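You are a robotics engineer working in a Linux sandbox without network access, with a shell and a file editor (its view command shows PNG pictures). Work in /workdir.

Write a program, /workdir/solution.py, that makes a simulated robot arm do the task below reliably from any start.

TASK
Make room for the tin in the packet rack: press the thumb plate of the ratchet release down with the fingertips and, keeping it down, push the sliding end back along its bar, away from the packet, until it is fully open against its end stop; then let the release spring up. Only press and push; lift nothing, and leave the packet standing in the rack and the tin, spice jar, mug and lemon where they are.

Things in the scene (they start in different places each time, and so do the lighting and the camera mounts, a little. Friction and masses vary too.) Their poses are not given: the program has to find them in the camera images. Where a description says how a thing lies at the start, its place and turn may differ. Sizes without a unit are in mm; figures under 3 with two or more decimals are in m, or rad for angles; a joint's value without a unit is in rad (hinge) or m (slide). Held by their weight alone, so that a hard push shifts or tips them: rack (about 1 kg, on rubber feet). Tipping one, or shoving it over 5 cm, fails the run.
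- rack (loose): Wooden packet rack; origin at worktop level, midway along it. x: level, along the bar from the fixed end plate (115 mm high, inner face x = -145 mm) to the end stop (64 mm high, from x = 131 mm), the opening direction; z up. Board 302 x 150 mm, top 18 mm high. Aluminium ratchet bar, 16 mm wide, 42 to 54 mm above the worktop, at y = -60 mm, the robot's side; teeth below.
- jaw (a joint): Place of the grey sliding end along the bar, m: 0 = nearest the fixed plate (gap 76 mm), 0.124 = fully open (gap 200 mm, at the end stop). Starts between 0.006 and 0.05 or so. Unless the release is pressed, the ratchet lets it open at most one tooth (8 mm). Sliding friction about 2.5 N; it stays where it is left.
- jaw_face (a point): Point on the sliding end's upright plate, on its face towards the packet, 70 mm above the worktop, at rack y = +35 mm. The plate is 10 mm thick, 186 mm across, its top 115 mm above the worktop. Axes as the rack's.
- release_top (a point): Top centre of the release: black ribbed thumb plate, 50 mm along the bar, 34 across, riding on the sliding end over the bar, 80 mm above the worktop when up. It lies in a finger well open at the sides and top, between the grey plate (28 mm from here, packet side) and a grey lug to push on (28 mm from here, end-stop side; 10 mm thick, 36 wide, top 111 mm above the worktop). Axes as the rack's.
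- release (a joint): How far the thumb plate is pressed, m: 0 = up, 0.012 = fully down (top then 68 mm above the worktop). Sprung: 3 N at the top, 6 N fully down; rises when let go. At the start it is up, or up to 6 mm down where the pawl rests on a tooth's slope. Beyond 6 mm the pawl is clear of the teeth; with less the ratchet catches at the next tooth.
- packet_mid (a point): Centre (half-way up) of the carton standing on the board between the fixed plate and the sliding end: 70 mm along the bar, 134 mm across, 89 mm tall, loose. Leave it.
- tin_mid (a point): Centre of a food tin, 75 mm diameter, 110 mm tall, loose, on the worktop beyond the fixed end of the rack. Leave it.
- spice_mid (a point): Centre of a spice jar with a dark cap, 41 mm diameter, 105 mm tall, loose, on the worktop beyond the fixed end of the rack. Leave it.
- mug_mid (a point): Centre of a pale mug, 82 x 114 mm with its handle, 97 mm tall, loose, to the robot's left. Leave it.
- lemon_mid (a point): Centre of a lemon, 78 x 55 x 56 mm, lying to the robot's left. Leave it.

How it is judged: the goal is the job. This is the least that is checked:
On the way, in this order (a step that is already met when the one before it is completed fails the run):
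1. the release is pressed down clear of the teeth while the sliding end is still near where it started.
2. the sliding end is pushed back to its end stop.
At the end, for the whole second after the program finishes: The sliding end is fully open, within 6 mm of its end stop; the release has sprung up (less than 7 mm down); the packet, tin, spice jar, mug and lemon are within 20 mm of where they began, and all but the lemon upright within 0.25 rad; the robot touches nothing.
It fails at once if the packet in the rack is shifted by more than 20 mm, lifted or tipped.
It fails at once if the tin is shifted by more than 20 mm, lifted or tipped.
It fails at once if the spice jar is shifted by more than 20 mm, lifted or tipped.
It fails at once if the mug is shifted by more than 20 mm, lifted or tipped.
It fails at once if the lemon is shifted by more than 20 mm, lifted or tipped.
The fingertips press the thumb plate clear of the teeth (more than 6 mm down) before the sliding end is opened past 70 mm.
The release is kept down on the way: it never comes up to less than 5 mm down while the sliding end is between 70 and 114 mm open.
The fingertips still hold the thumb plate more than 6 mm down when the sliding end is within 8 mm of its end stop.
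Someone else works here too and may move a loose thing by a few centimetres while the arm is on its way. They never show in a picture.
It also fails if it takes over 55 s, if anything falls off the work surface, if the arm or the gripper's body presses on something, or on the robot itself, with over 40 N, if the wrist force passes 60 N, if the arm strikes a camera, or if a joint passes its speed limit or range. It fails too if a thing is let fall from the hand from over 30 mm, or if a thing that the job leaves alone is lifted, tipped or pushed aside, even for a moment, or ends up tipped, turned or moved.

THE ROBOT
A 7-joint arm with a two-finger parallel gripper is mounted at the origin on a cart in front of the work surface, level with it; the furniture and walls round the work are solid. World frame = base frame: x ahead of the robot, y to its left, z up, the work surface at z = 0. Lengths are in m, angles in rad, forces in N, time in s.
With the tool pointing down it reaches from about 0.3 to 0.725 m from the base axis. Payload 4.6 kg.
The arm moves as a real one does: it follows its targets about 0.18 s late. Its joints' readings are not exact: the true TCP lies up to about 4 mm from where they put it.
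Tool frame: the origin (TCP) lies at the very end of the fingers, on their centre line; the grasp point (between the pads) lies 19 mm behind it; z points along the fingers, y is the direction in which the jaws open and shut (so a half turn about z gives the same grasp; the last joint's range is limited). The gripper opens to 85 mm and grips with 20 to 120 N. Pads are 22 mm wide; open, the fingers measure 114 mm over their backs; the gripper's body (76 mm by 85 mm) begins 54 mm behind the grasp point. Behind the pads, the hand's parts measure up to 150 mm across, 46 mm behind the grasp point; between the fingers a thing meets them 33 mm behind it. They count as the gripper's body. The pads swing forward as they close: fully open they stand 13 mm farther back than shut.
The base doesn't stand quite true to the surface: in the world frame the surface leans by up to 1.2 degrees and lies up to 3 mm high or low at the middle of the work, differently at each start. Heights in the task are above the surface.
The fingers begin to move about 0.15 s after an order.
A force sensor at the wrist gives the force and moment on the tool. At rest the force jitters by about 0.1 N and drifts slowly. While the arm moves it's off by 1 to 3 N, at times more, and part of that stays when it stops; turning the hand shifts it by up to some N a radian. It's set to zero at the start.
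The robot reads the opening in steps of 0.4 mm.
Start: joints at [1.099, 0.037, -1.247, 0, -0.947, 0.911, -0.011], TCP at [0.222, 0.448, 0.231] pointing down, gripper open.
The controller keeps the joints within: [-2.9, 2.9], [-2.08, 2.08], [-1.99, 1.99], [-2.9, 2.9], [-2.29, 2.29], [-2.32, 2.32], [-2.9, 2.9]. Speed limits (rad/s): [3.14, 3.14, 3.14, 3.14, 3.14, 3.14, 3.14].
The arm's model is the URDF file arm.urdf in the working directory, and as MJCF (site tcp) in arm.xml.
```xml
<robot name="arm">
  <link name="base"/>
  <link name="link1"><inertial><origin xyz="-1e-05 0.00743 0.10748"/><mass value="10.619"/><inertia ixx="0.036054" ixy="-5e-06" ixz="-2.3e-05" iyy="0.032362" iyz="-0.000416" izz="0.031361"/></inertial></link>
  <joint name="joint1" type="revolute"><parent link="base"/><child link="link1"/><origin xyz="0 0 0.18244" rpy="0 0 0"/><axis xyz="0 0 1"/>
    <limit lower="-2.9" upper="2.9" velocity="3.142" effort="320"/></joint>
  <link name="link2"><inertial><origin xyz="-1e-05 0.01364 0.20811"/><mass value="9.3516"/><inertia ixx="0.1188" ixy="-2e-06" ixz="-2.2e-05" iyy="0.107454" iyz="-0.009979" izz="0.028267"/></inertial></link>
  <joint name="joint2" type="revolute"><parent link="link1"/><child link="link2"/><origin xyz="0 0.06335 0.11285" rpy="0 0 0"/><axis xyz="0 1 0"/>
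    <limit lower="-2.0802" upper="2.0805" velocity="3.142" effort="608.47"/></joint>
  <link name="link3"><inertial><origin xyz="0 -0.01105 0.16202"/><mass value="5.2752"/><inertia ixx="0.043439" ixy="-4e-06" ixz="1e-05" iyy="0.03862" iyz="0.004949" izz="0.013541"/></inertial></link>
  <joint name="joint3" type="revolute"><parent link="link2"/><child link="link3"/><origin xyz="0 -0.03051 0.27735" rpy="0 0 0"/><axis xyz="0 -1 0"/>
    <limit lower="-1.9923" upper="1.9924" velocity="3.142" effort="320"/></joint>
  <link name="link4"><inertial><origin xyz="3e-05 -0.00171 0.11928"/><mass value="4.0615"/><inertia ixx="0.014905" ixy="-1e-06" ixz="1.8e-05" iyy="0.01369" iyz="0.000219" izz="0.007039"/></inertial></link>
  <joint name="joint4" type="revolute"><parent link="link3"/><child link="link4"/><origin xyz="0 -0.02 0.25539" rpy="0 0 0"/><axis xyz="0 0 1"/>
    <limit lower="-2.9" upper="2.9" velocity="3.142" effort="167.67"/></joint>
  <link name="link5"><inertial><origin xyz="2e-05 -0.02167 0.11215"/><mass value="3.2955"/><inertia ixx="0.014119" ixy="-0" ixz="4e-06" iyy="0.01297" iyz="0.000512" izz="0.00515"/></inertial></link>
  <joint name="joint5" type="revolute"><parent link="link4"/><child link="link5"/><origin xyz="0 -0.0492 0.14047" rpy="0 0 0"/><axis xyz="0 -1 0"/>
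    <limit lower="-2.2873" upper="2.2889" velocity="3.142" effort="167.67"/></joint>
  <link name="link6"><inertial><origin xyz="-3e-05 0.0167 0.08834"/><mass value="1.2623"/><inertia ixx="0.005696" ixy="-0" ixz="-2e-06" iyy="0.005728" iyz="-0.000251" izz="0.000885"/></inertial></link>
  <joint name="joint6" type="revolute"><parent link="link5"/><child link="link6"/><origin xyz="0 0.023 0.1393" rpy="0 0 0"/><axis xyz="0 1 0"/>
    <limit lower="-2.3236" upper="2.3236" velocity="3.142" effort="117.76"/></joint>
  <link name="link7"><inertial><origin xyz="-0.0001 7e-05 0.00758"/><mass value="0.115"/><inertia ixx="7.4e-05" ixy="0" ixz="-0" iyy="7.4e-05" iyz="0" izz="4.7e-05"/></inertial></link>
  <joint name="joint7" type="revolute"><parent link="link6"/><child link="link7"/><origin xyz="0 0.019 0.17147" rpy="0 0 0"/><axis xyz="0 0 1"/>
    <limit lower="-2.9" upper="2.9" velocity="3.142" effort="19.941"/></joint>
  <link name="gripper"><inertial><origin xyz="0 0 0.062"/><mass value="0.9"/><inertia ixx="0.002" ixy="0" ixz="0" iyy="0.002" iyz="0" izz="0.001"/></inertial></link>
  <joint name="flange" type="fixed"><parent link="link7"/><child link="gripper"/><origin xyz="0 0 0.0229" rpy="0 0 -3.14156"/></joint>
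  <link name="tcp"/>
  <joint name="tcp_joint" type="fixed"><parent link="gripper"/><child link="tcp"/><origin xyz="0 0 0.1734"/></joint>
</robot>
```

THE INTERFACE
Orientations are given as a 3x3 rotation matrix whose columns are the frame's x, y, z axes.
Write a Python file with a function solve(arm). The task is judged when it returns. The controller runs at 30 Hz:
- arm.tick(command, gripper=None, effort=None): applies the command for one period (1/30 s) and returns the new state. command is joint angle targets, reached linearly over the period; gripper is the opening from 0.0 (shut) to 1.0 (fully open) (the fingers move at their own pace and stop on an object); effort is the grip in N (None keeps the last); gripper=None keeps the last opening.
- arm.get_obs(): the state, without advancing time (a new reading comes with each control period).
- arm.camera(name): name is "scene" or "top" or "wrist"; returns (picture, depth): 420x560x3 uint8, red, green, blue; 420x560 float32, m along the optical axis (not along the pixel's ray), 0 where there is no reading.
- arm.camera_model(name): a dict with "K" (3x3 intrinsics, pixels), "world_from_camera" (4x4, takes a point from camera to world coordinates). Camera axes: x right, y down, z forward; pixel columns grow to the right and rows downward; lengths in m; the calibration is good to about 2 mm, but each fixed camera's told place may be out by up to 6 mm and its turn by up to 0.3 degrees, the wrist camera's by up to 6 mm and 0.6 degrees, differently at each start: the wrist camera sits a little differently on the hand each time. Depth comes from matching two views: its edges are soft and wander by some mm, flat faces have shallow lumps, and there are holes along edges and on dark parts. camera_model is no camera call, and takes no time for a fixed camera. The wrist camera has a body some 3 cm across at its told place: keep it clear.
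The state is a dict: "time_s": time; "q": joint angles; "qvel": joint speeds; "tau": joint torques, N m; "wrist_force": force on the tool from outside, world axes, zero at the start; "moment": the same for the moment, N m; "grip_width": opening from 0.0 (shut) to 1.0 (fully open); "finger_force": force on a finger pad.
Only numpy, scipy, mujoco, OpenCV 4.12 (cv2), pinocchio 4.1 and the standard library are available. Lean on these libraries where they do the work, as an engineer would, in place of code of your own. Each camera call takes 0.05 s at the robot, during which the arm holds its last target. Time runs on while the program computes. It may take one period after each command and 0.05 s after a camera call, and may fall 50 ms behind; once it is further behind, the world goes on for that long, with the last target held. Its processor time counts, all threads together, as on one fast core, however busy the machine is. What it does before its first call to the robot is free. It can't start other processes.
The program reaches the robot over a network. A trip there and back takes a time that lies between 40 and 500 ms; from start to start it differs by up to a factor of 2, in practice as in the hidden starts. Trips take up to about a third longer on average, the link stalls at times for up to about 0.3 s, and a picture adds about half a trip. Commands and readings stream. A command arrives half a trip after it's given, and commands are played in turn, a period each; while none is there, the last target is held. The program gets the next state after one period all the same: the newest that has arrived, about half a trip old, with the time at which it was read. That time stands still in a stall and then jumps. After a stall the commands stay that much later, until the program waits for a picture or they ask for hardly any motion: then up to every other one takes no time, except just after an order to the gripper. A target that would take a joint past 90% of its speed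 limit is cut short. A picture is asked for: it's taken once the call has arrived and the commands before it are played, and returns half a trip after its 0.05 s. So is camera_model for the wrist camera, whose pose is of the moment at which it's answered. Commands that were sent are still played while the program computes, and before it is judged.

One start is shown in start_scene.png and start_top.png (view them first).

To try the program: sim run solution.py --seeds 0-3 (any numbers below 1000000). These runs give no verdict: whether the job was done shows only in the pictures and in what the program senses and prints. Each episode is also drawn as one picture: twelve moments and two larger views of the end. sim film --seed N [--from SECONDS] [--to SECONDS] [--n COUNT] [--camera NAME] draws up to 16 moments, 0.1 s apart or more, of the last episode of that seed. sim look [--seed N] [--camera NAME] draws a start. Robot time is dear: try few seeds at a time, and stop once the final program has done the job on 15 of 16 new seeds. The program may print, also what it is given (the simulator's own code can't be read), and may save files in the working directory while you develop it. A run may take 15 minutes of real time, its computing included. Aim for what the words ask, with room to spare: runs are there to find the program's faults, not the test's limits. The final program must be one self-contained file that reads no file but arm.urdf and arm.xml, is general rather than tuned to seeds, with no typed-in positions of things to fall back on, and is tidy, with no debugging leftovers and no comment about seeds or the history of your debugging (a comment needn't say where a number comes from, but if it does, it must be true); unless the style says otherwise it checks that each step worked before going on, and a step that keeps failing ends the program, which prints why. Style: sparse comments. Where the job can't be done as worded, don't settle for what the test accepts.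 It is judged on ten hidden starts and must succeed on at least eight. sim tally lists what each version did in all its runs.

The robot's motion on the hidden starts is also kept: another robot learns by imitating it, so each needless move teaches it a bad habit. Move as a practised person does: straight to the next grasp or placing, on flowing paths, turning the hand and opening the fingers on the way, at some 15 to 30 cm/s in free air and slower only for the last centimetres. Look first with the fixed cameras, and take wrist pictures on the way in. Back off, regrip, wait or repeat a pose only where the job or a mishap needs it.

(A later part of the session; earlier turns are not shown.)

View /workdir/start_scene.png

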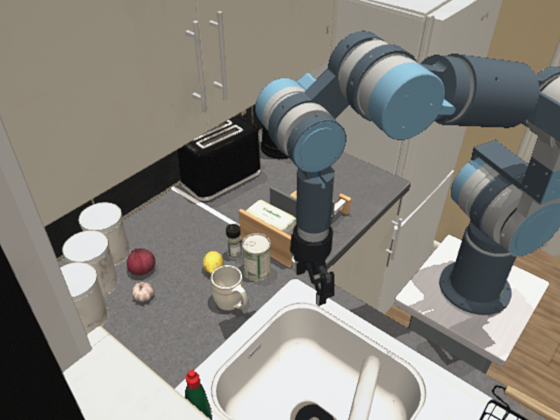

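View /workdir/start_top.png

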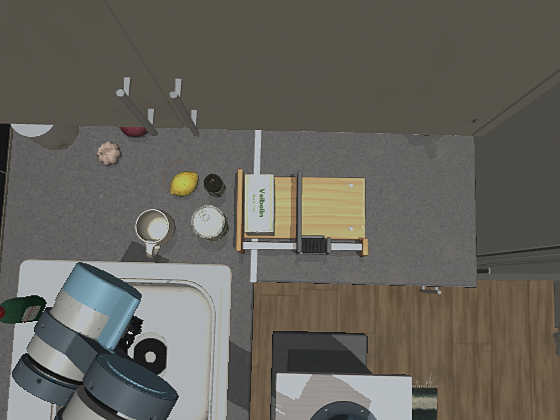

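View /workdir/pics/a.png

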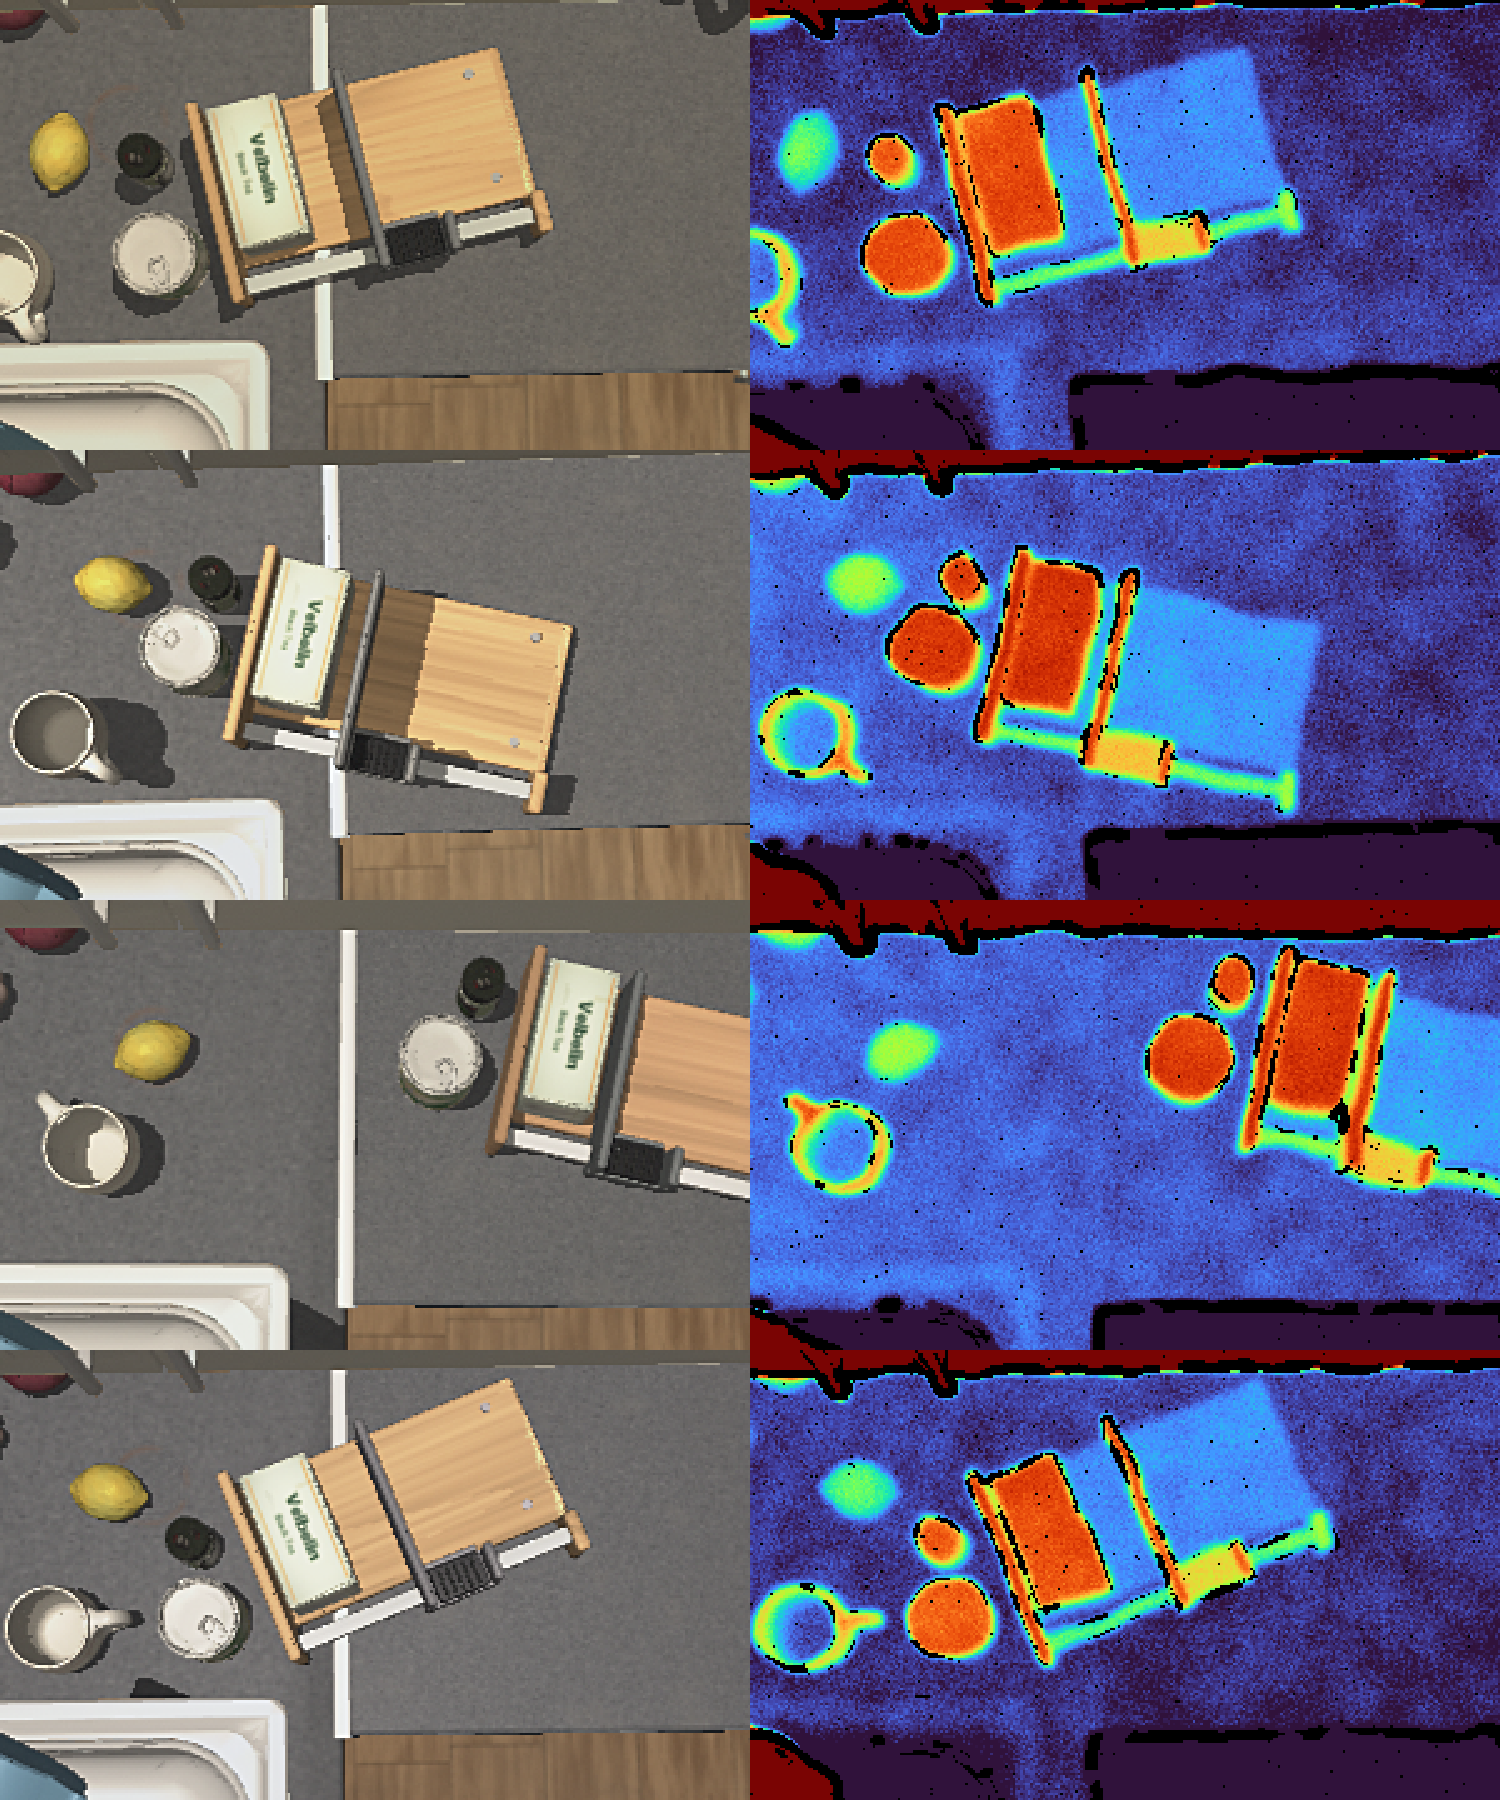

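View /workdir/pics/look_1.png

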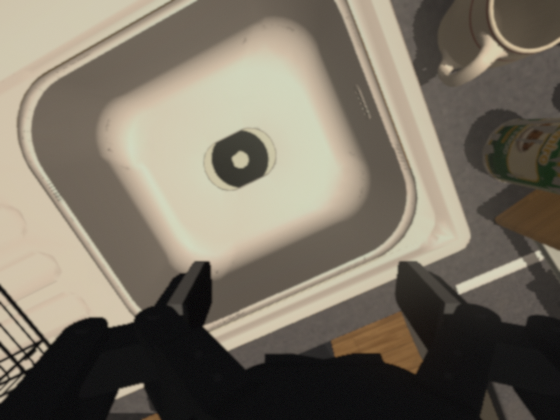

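```bash
cd /workdir; cat > v2.py <<'E'
import pickle,glob,numpy as np,cv2,mujoco
np.set_printoptions(precision=4,suppress=True)
import matplotlib
E
python v2.py; cat > v2.py <<'E'
import pickle,glob,numpy as np,cv2,mujoco
np.set_printoptions(precision=4,suppress=True)
M=mujoco.MjModel.from_xml_path('arm.xml');D=mujoco.MjData(M)
def cloud(c):
    (im,dep),m=c;K=m['K'];T=m['world_from_camera']
    v,u=np.indices(dep.shape)
    P=np.stack([(u-K[0,2])/K[0,0]*dep,(v-K[1,2])/K[1,1]*dep,dep],-1)@T[:3,:3].T+T[:3,3]
    return P[dep>0],im[dep>0]
for f in sorted(glob.glob('data/cap*')):
    d=pickle.load(open(f,'rb'))
    D.qpos[:]=d['obs']['q'];mujoco.mj_kinematics(M,D)
    T=np.eye(4);T[:3,:3]=D.site_xmat[0].reshape(3,3);T[:3,3]=D.site_xpos[0]
    print(np.linalg.inv(T)@d['wrist'][1]['world_from_camera'])
print(T)
P=np.vstack([cloud(d[n])[0] for n in('top','scene')]);C=np.vstack([cloud(d[n])[1] for n in('top','scene')])
def view(a,b,lo,sel):
    im=np.full((800,800,3),255,'u1');im[::50]=220;im[:,::50]=220
    u=((P[sel,a]-lo[0])*500).astype(int);v=799-((P[sel,b]-lo[1])*500).astype(int)
    k=(u>=0)&(u<800)&(v>=0)&(v<800); im[v[k],u[k]]=C[sel][k][:,::-1]*.8;return im
cv2.imwrite('pics/a.png',np.hstack([view(0,2,(-.3,-.2),abs(P[:,1])<.5),view(0,1,(-.3,-.8),(P[:,2]>-.05))]))
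Pw,_=cloud(d['wrist']);Pt=(Pw-T[:3,3])@T[:3,:3];k=Pt[:,2]<.02;print(k.sum(),Pt[k].min(0),Pt[k].max(0))
E
python v2.py
```

View /workdir/pics/a.png

```text
[[ 0.0009 -0.9644 -0.2645  0.0684]
 [ 1.      0.0006  0.0013 -0.0151]
 [-0.0011 -0.2645  0.9644 -0.1428]
 [ 0.      0.      0.      1.    ]]
[[ 0.0009 -0.9644 -0.2645  0.0684]
 [ 1.      0.0006  0.0013 -0.0151]
 [-0.0011 -0.2645  0.9644 -0.1428]
 [ 0.      0.      0.      1.    ]]
[[ 0.0009 -0.9644 -0.2645  0.0684]
 [ 1.      0.0006  0.0013 -0.0151]
 [-0.0011 -0.2645  0.9644 -0.1428]
 [ 0.      0.      0.      1.    ]]
[[ 0.0009 -0.9644 -0.2645  0.0684]
 [ 1.      0.0006  0.0013 -0.0151]
 [-0.0011 -0.2645  0.9644 -0.1428]
 [ 0.      0.      0.      1.    ]]
[[ 0.4447  0.8957 -0.0002  0.2223]
 [ 0.8957 -0.4447 -0.0003  0.4478]
 [-0.0004 -0.0001 -1.      0.2311]
 [ 0.      0.      0.      1.    ]]
44031 [-0.106  -0.167  -0.1037] [0.0231 0.1417 0.0184]
Traceback (most recent call last):
  File "/workdir/v2.py", line 3, in <module>
    import matplotlib
ModuleNotFoundError: No module named 'matplotlib'
```

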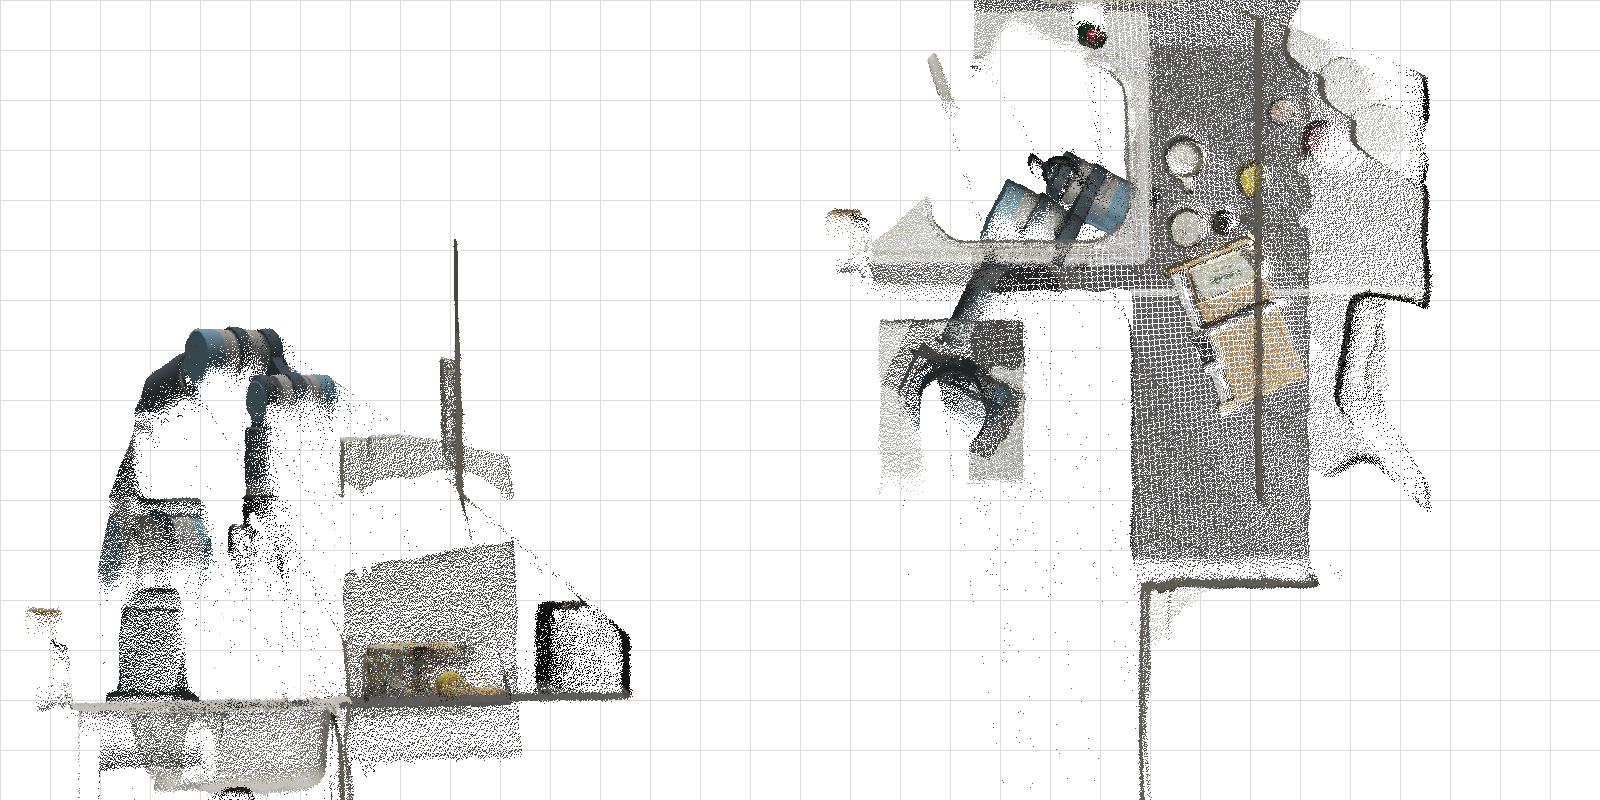

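```bash
cd /workdir; for s in $(seq 4 23); do sim look --seed $s --camera top >/dev/null; done; python -c "
import cv2,numpy as np
ims=[cv2.imread(f'pics/look_{s}.png') for s in range(4,24)];print(ims[0].shape)
ims=[i[100:320,100:500] for i in ims]
cv2.imwrite('pics/a.png',np.vstack([np.hstack(ims[i:i+4]) for i in range(0,20,4)]))"
```

View /workdir/pics/a.png

```text
(420, 560, 3)
[ WARN:0@0.202] global loadsave.cpp:275 findDecoder imread_('pics/look_22.png'): can't open/read file: check file path/integrity
[ WARN:0@0.203] global loadsave.cpp:275 findDecoder imread_('pics/look_23.png'): can't open/read file: check file path/integrity
Traceback (most recent call last):
  File "<string>", line 4, in <module>
    ims=[i[100:320,100:500] for i in ims]
         ~^^^^^^^^^^^^^^^^^
TypeError: 'NoneType' object is not subscriptable
```

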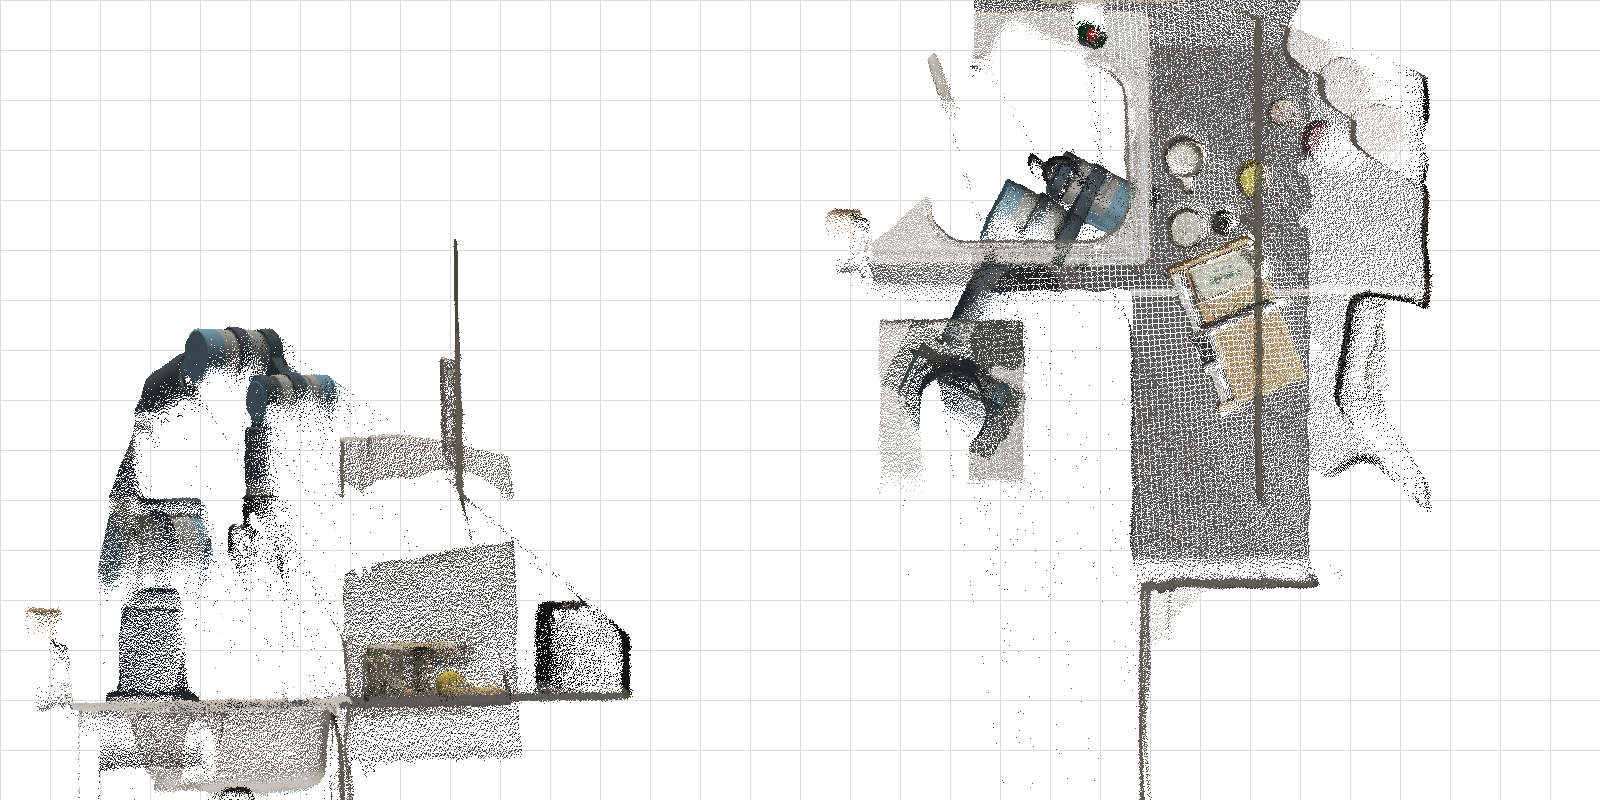

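```bash
cd /workdir; ls pics; sim look --seed 22 --camera top; python -c "
import cv2,numpy as np
ims=[cv2.imread(f'pics/look_{s}.png') for s in range(4,22)]
ims=[i[100:320,100:500] for i in ims];ims+=[ims[0]*0]*2
cv2.imwrite('pics/a.png',np.vstack([np.hstack(ims[i:i+4]) for i in range(0,20,4)]))"
```

View /workdir/pics/a.png

```text
a.png
look_1.png
look_10.png
look_11.png
look_12.png
look_13.png
look_14.png
look_15.png
look_16.png
look_17.png
look_18.png
look_19.png
look_2.png
look_20.png
look_21.png
look_3.png
look_4.png
look_5.png
look_6.png
look_7.png
look_8.png
look_9.png
picture: /workdir/pics/look_22.png
```

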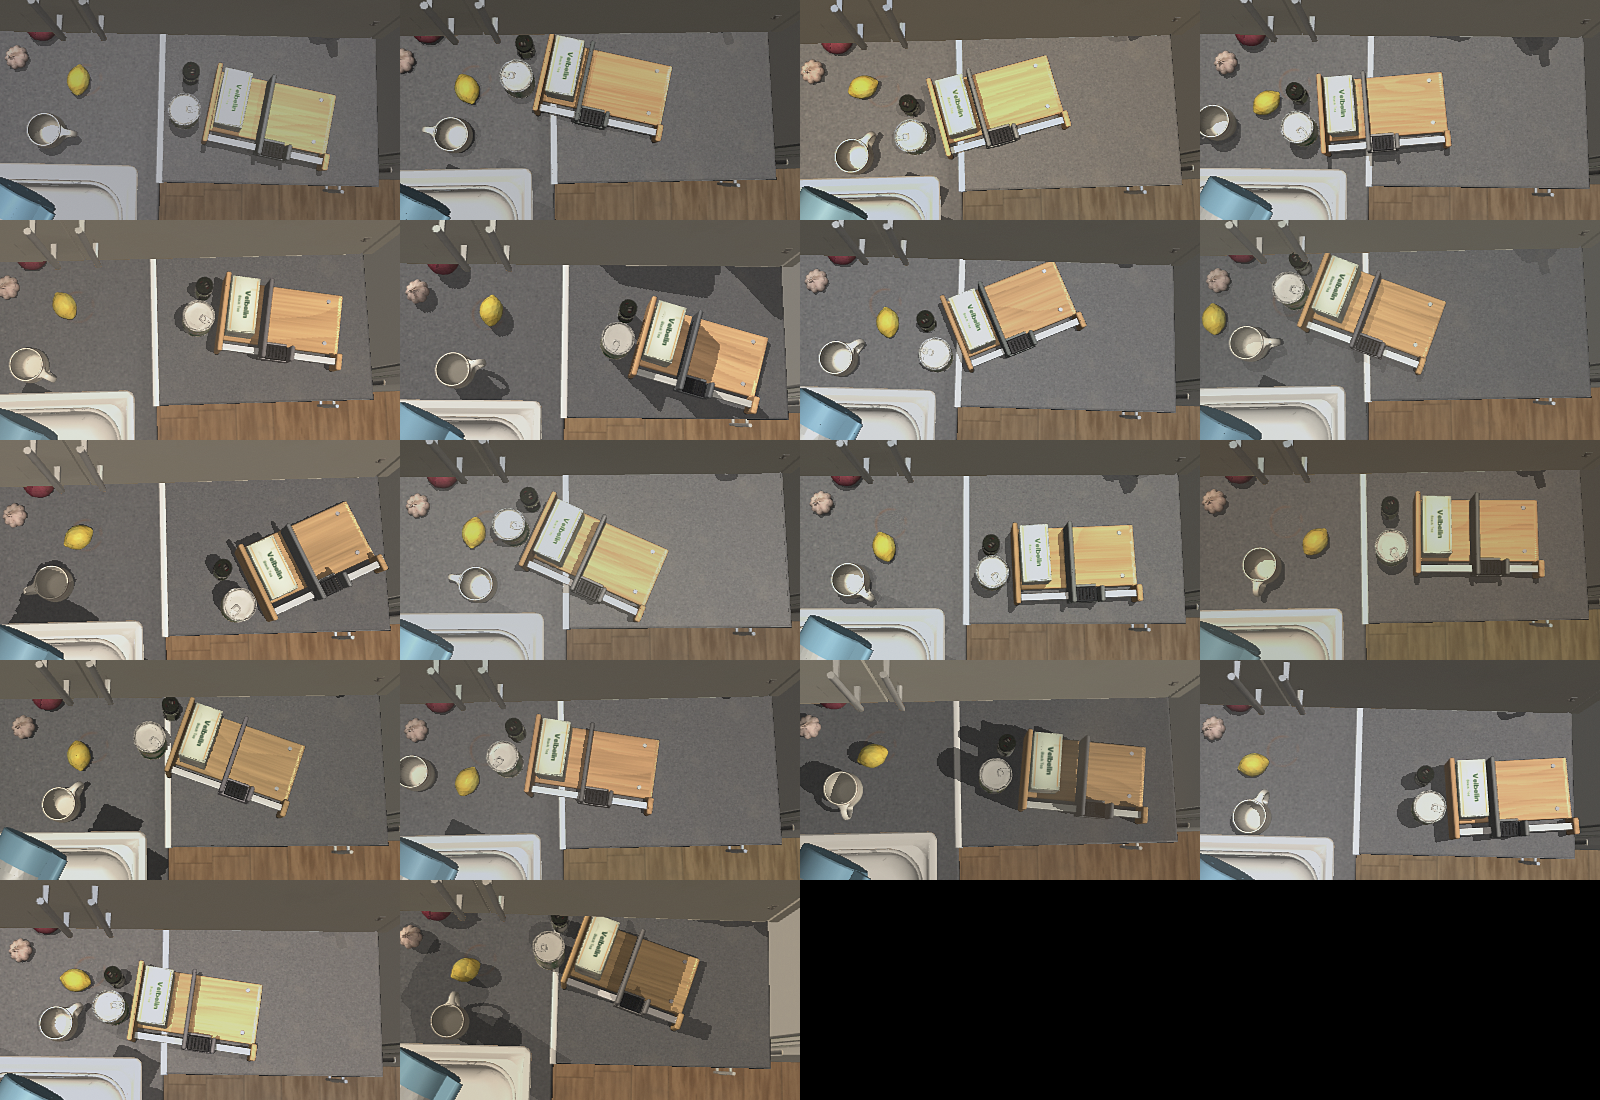

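```bash
cd /workdir; cat > v3.py <<'E'
exec(open('v2.py').read().split('for f in')[0])
out=[]
Ps=[];Cs=[]
for f in sorted(glob.glob('data/cap*')):
    d=pickle.load(open(f,'rb'))
    for n in('top','scene'):
        p,c=cloud(d[n]);Ps.append(p);Cs.append(c)
    p,_=cloud(d['scene'])
    k=(p[:,2]>.1)&(p[:,2]<.7)&(p[:,1]<-.25)&(p[:,1]>-.45)&(p[:,0]>.42)&(p[:,0]<.58);print('fridge y',np.percentile(p[k,1],[5,50,95]))
    k=(p[:,2]>.1)&(p[:,2]<.7)&(abs(p[:,1]+.37)<.03)&(p[:,0]>.2);print('fridge x',np.percentile(p[k,0],[.5,2]))
    p,_=cloud(d['top'])
    k=(p[:,2]>.42)&(p[:,2]<.7)&(abs(p[:,1])<.2)&(p[:,0]>.5);print('cupb',np.percentile(p[k,0],[5,50,95]))
P=np.vstack(Ps);C=np.vstack(Cs)
D.qpos[:]=d['obs']['q'];mujoco.mj_kinematics(M,D)
R=D.xmat[1].reshape(3,3);L=P@R
k=(L[:,0]>-.15)&(L[:,0]<.62)&(abs(L[:,1])<.2)&(L[:,2]>.15)
J=D.xpos@R;print(J)
def view(a,b,lo):
    im=np.full((800,800,3),255,'u1');im[::50]=220;im[:,::50]=220
    u=((L[k,a]-lo[0])*1000).astype(int);v=799-((L[k,b]-lo[1])*1000).astype(int)
    s=(u>=0)&(u<800)&(v>=0)&(v<800); im[v[s],u[s]]=C[k][s][:,::-1]*.8
    for j in J: cv2.circle(im,(int((j[a]-lo[0])*1000),799-int((j[b]-lo[1])*1000)),4,(0,0,255),-1)
    return im
cv2.imwrite('pics/a.png',np.hstack([view(0,2,(-.15,.1)),view(0,1,(-.15,-.4))]))
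E
python v3.py
```

View /workdir/pics/a.png

```text
fridge y [-0.3909 -0.3669 -0.3554]
fridge x [0.398  0.4012]
cupb [0.6289 0.6331 0.636 ]
fridge y [-0.4    -0.3661 -0.3578]
fridge x [0.3831 0.3852]
cupb [0.6263 0.6282 0.6301]
fridge y [-0.3834 -0.3742 -0.3578]
fridge x [0.3804 0.383 ]
cupb [0.6275 0.6298 0.6322]
fridge y [-0.4057 -0.3669 -0.3571]
fridge x [0.3812 0.384 ]
cupb [0.613  0.6157 0.6192]
[[ 0.      0.      0.    ]
 [ 0.      0.      0.1824]
 [-0.      0.0634  0.2953]
 [ 0.0103  0.0328  0.5725]
 [ 0.2552  0.0128  0.6446]
 [ 0.39   -0.0364  0.6843]
 [ 0.5    -0.0134  0.5989]
 [ 0.4999  0.0057  0.4274]
 [ 0.4999  0.0057  0.4045]]
```

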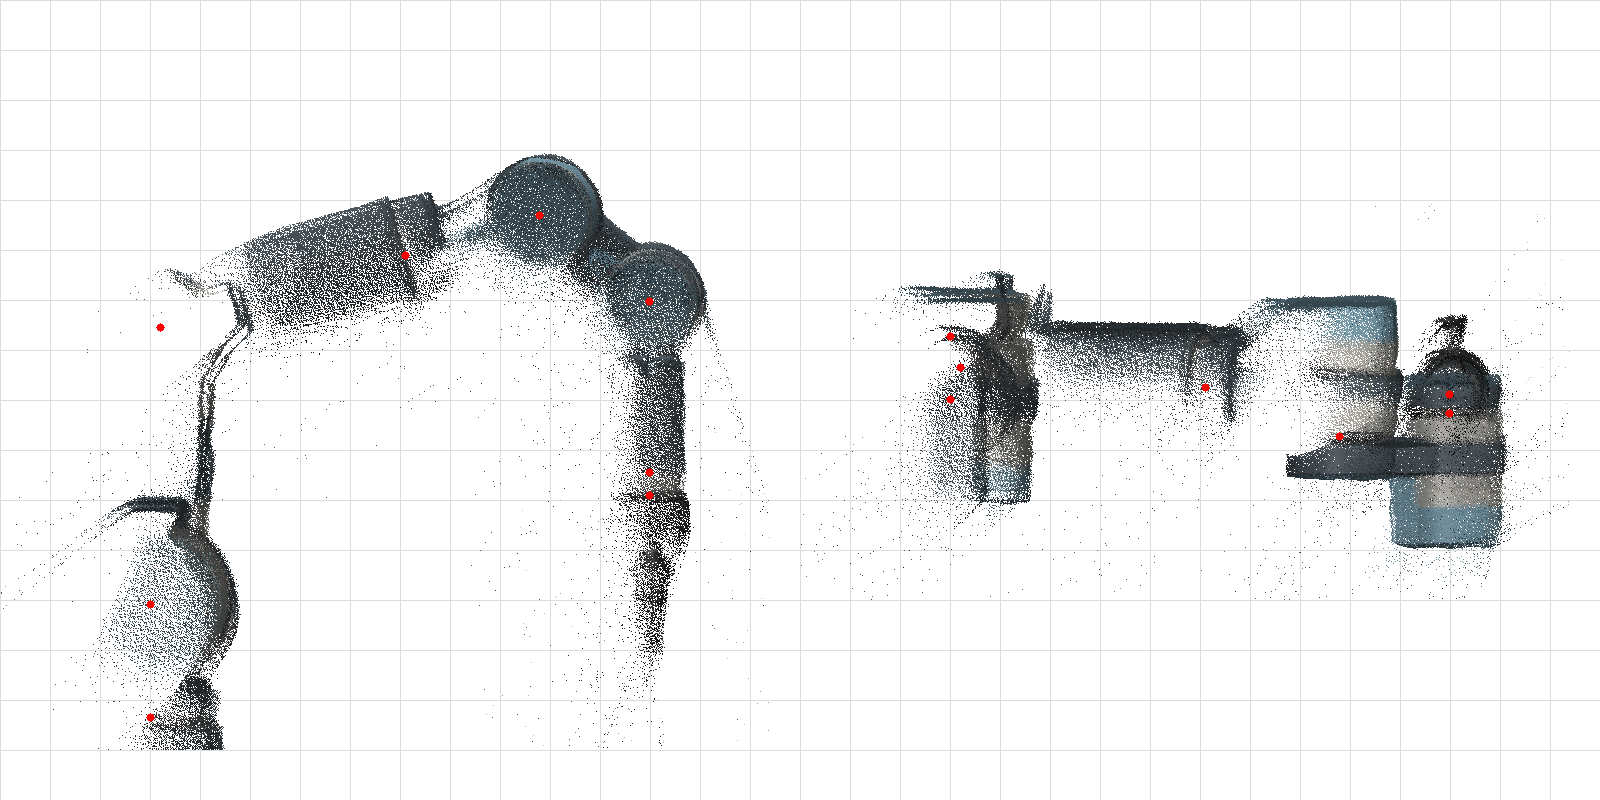

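```bash
cd /workdir; cat > perc.py <<'E'
import cv2
import mujoco
import numpy as np
from scipy.optimize import least_squares
from scipy.spatial import cKDTree
from scipy.spatial.transform import Rotation, Slerp

# Rack parts as boxes in the rack frame: x0, x1, y0, y1, z0, z1 (m), sliding end at jaw = 0.
FIXED_PARTS = np.array([
    [-151, 151, -40, 110, -50, 18],     # board
    [-157, -145, -78, 110, -50, 115],   # end plate
    [-145, 131, -68, -52, 42, 54],      # bar
    [131, 145, -78, -40, -50, 64],      # end stop
    [-144, -74, -32, 102, 0, 107],      # packet
]) / 1000
SLIDING_PARTS = np.array([
    [-69, -59, -78, 108, 20, 115],      # plate
    [-59, -3, -77, -43, 30, 79],        # thumb plate on its carriage
    [-3, 7, -78, -42, 30, 111],         # lug
]) / 1000

def point_cloud(depth, K, pose, step=1):
    v, u = np.mgrid[:depth.shape[0]:step, :depth.shape[1]:step]
    d = depth[::step, ::step]
    rays = np.stack([(u - K[0, 2]) / K[0, 0], (v - K[1, 2]) / K[1, 1], np.ones(d.shape)], -1)
    return (rays * d[..., None])[d > 0] @ pose[:3, :3].T + pose[:3, 3]

def fit_worktop(points):
    p = points[(np.abs(points[:, 2]) < 0.035) & (points[:, 0] > 0.3)][::5]
    A = np.c_[p[:, :2], np.ones(len(p))]
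    plane = np.array([0, 0, np.median(p[:, 2])])
    for band in (0.02, 0.012, 0.008, 0.006, 0.004, 0.004):
        near = np.abs(A @ plane - p[:, 2]) < band
        plane = np.linalg.lstsq(A[near], p[near, 2], rcond=None)[0]
    normal = np.array([-plane[0], -plane[1], 1])
    tilt = Rotation.align_vectors([normal], [[0, 0, 1]])[0].as_matrix()
    return tilt, np.array([0, 0, plane[2]])

def rack_boxes(jaw):
    return np.vstack([FIXED_PARTS, SLIDING_PARTS + [jaw, jaw, 0, 0, 0, 0]])

def rot_z(a):
    return Rotation.from_rotvec([0, 0, a]).as_matrix()

CELL=0.005
def search_rack(p):
    p = p[(p[:, 2] > -0.02) & (p[:, 2] < 0.135) & (p[:,0]>0.25) & (np.hypot(p[:,0],p[:,1])<0.9)]
    lo = p[:, :2].min(0) - 0.1
    ij = ((p[:, :2] - lo) / CELL).astype(int)
    shape = tuple(ij.max(0) + 21)
    flat = np.ravel_multi_index(ij.T, shape)
    count = np.bincount(flat, minlength=np.prod(shape)).reshape(shape)
    height = (np.bincount(flat, p[:, 2], np.prod(shape)).reshape(shape) / np.maximum(count, 1)).astype(np.float32)
    seen = (count > 0).astype(np.float32)
    g = np.arange(-40, 41) * CELL
    grid = np.stack([*np.meshgrid(g, g, indexing="ij"), np.zeros((81,81))], -1)
    best = (-np.inf,)
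    level=np.sqrt(np.clip(height,0,None))
    for yaw in -np.pi/2+np.arange(-0.9, 0.91, 0.075):
        x, y, _ = np.moveaxis(grid @ rot_z(yaw), -1, 0)
        model = np.zeros(x.shape, np.float32)
        for b in rack_boxes(0.028):
            inside = (x > b[0]) & (x < b[1]) & (y > b[2]) & (y < b[3])
            model[inside] = np.maximum(model[inside], b[5])
        model=cv2.GaussianBlur(np.sqrt(model),(0,0),1)
        score = 2*cv2.matchTemplate(level, model, cv2.TM_CCORR) - cv2.matchTemplate(seen, model**2, cv2.TM_CCORR)
        i = np.unravel_index(score.argmax(), score.shape)
        best = max(best, (score[i], *(lo + (np.array(i) + 40.5) * CELL), yaw))
    return best

def surface_distance(p, jaw):
    b = rack_boxes(jaw)
    out = np.maximum(b[:, ::2] - p[:, None], p[:, None] - b[:, 1::2])
    d = np.linalg.norm(np.maximum(out, 0), axis=2) + np.minimum(out.max(2), 0)
    return np.minimum(d.min(1), p[:, 2])

def refine(p, x, y, yaw):
    def local(s, p): return (p - [s[0], s[1], s[2]]) @ rot_z(s[3])
    s = np.array([x, y, 0, yaw, 0])
    l = local(s, p)
    p = p[(l[:,0]>-0.165)&(l[:,0]<0.17)&(l[:,1]>-0.1)&(l[:,1]<0.13)&(l[:,2]>-0.015)&(l[:,2]<0.13)]
    p = p[::max(1,len(p)//2500)]
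    l=local(s,p)
    jaws=np.arange(0,0.125,0.004)
    s[4]=jaws[np.argmin([np.minimum(np.abs(surface_distance(l,j)),0.015).sum() for j in jaws])]
    for scale in (0.005,0.002):
        r=least_squares(lambda s: surface_distance(local(s,p),s[4]), s, loss='cauchy', f_scale=scale, x_scale=[1,1,1,8,1], max_nfev=12,ftol=1e-3)
        s=r.x
    return s, np.mean(np.abs(r.fun)<0.004)
E
cat > t1.py <<'E'
from perc import *
import pickle,glob,time
np.set_printoptions(precision=4,suppress=True)
rows=[]
for f in sorted(glob.glob('data/cap*')):
    d=pickle.load(open(f,'rb'));(im,dep),m=d['top']
    t=time.time();P=point_cloud(dep,m['K'],m['world_from_camera']);R,o=fit_worktop(P);p=(P-o)@R;t1=time.time()
    b=search_rack(p);t2=time.time();s,q=refine(p,*b[1:]);print(R[:,2],o,np.array(b),s,q,t1-t,t2-t1,time.time()-t2)
    img=np.zeros((500,700,3),'u1');k=(p[:,2]>.15)&(p[:,2]<.8)
    for x,y,z in p[k]: cv2.circle(img,(int(350-y*500),int(450-x*500)),1,(255,int(z*300),0))
    rows.append(img)
cv2.imwrite('pics/a.png',np.vstack([np.hstack(rows[:2]),np.hstack(rows[2:])]))
E
python t1.py
```

View /workdir/pics/a.png

```text
[ 0.0207 -0.0025  0.9998] [0.     0.     0.0074] [95.993   0.5375  0.1738 -1.3458] [ 0.5364  0.1702  0.0008 -1.3364  0.0477] 0.7379488838563572 0.6862077713012695 0.14451169967651367 0.4527621269226074
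[-0.0051 -0.0162  0.9999] [ 0.      0.     -0.0041] [97.6467  0.4925  0.1607 -1.7958] [ 0.4916  0.1523 -0.     -1.8114  0.0153] 0.7089577089577089 0.23444747924804688 0.07955741882324219 0.2577178478240967
[ 0.0022 -0.0111  0.9999] [0.     0.     0.0034] [96.9762  0.5525 -0.0807 -1.7958] [ 0.5527 -0.0822  0.0003 -1.787   0.0069] 0.7552948843271424 0.05301952362060547 0.08092737197875977 0.3151824474334717
[-0.0165 -0.0019  0.9999] [ 0.      0.     -0.0129] [93.2247  0.5576  0.14   -1.1958] [ 0.5578  0.1409  0.0004 -1.1839  0.0487] 0.7401656314699793 0.33206605911254883 0.08913016319274902 0.2592589855194092
```

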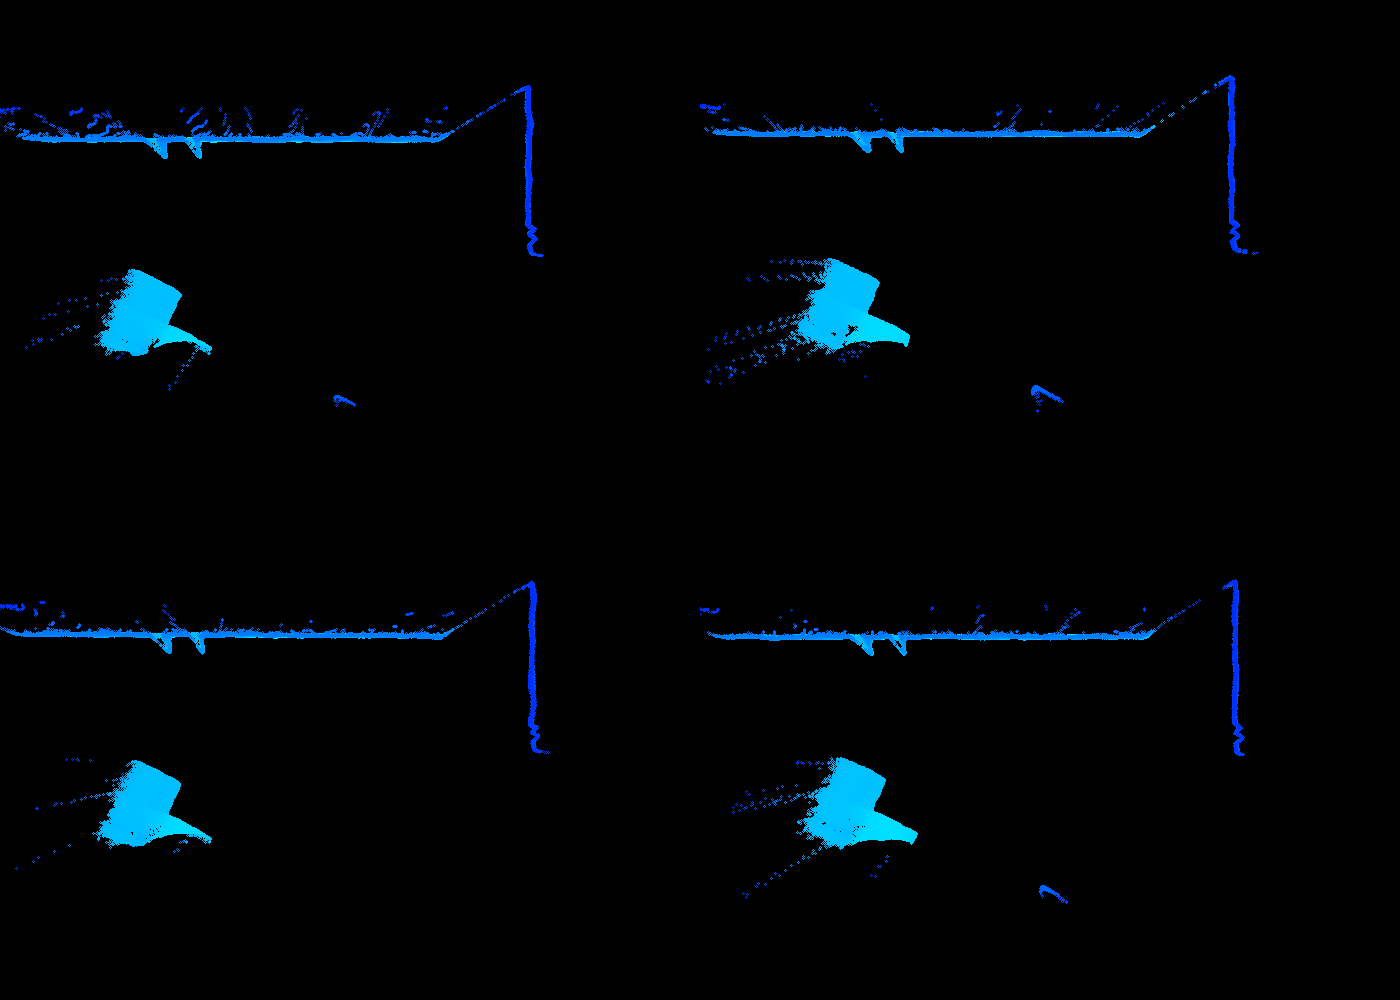

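```bash
cd /workdir; cat perc.py > hov.py; cat >> hov.py <<'E'
import pickle,os
M=mujoco.MjModel.from_xml_path('arm.xml');D=mujoco.MjData(M)
def fk(q):
    D.qpos[:]=q;mujoco.mj_kinematics(M,D);return D.site_xpos[0].copy(),D.site_xmat[0].reshape(3,3).copy()
def ik(q,p,R):
    q=q.copy();J=np.zeros((6,7))
    for _ in range(5):
        a,B=fk(q);mujoco.mj_comPos(M,D);mujoco.mj_jacSite(M,D,J[:3],J[3:],0)
        e=np.r_[p-a,Rotation.from_matrix(R@B.T).as_rotvec()]
        q+=J.T@np.linalg.solve(J@J.T+1e-5*np.eye(6),e)
    return q
def solve(arm):
    d={'log':[],'w':[]}
    d['top']=(arm.camera('top'),arm.camera_model('top'));(im,dep),m=d['top']
    P=point_cloud(dep,m['K'],m['world_from_camera']);R,o=fit_worktop(P);p=(P-o)@R
    s,_=refine(p,*search_rack(p)[1:]);print(s,arm.get_obs()['time_s'])
    Rr=R@rot_z(s[3]);pr=o+R@s[:3];d['rack']=(Rr,pr,s[4])
    q=arm.get_obs()['q'].copy()
    Rh=Rr@np.diag([-1,1,-1.])
    for h,T in((0.2,2.2),(0.15,.7)):
        p0,R0=fk(q);p1=pr+Rr@[-.031+s[4],-.06,h];sl=Slerp([0,1],Rotation.from_matrix([R0,Rh]))
        for t in np.linspace(0,1,int(T*30)):
            u=min(1,t**3*(10-15*t+6*t*t));q=ik(q,p0+u*(p1-p0),sl(u).as_matrix());d['log'].append((q,arm.tick(q,gripper=0.)))
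        c=arm.camera('wrist');ob=arm.get_obs();d['w'].append((c,arm.camera_model('wrist'),ob))
        for i in range(5):d['log'].append((q,arm.tick(q)))
    d['top2']=(arm.camera('top'),arm.camera_model('top'))
    pickle.dump(d,open(f'data/hov_{s[1]:.3f}.pkl','wb'))
E
sim run hov.py --seeds 0-2; ls data pics | head -50
cat > t2.py <<'E'
from hov import *
import glob
rows=[]
for f in sorted(glob.glob('data/hov*')):
    d=pickle.load(open(f,'rb'));Rr,pr,j=d['rack'];r=[]
    for (im,dep),m,ob in d['w']: r.append(im[...,::-1])
    v,u=np.indices(dep.shape);P=point_cloud(dep+1e-9,m['K'],m['world_from_camera']).reshape(420,560,3)
    z=cv2.applyColorMap(np.clip((((P-pr)@Rr)[...,2]+.01)/.2*255,0,255).astype('u1'),cv2.COLORMAP_TURBO); z[dep==0]=0
    rows.append(np.hstack(r+[z]))
cv2.imwrite('pics/a.png',np.vstack(rows))
E
python t2.py
```

View /workdir/pics/a.png

```text
seed 0: ran (6.6 s, 0.17 s of it while the program computed)
  peaks (forces smoothed over 0.04 s; joint_speed as a share of its limit): {'wrist_N': 0.69, 'joint_speed': 0.44}
  printed:
    [ 5.52746866e-01 -8.22172021e-02  3.13313878e-04 -1.78701243e+00
      6.93108089e-03] 0.4167
seed 1: ran (6.97 s, 0.53 s of it while the program computed)
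  peaks (forces smoothed over 0.04 s; joint_speed as a share of its limit): {'wrist_N': 0.54, 'joint_speed': 0.43}
  printed:
    [ 5.36449182e-01  1.70202519e-01  7.57027338e-04 -1.33644367e+00
      4.77080593e-02] 0.7833
seed 2: ran (6.82 s, 0.23 s of it while the program computed)
  peaks (forces smoothed over 0.04 s; joint_speed as a share of its limit): {'wrist_N': 0.5, 'joint_speed': 0.26}
  printed:
    [ 4.91555881e-01  1.52337019e-01 -4.22146449e-06 -1.81138117e+00
      1.53347928e-02] 0.4917
seed 0 drawn, picture: /workdir/pics/film_7_0.png
seed 1 drawn, picture: /workdir/pics/film_7_1.png
seed 2 drawn, picture: /workdir/pics/film_7_2.png
3 run
data:
cap0_941.pkl
cap1_945.pkl
cap2_939.pkl
cap3_944.pkl
hov_-0.082.pkl
hov_0.152.pkl
hov_0.170.pkl

pics:
a.png
film_7_0.png
film_7_1.png
film_7_2.png
look_1.png
look_10.png
look_11.png
look_12.png
look_13.png
look_14.png
look_15.png
look_16.png
look_17.png
look_18.png
look_19.png
look_2.png
look_20.png
look_21.png
look_22.png
look_3.png
look_4.png
look_5.png
look_6.png
look_7.png
look_8.png
look_9.png
```

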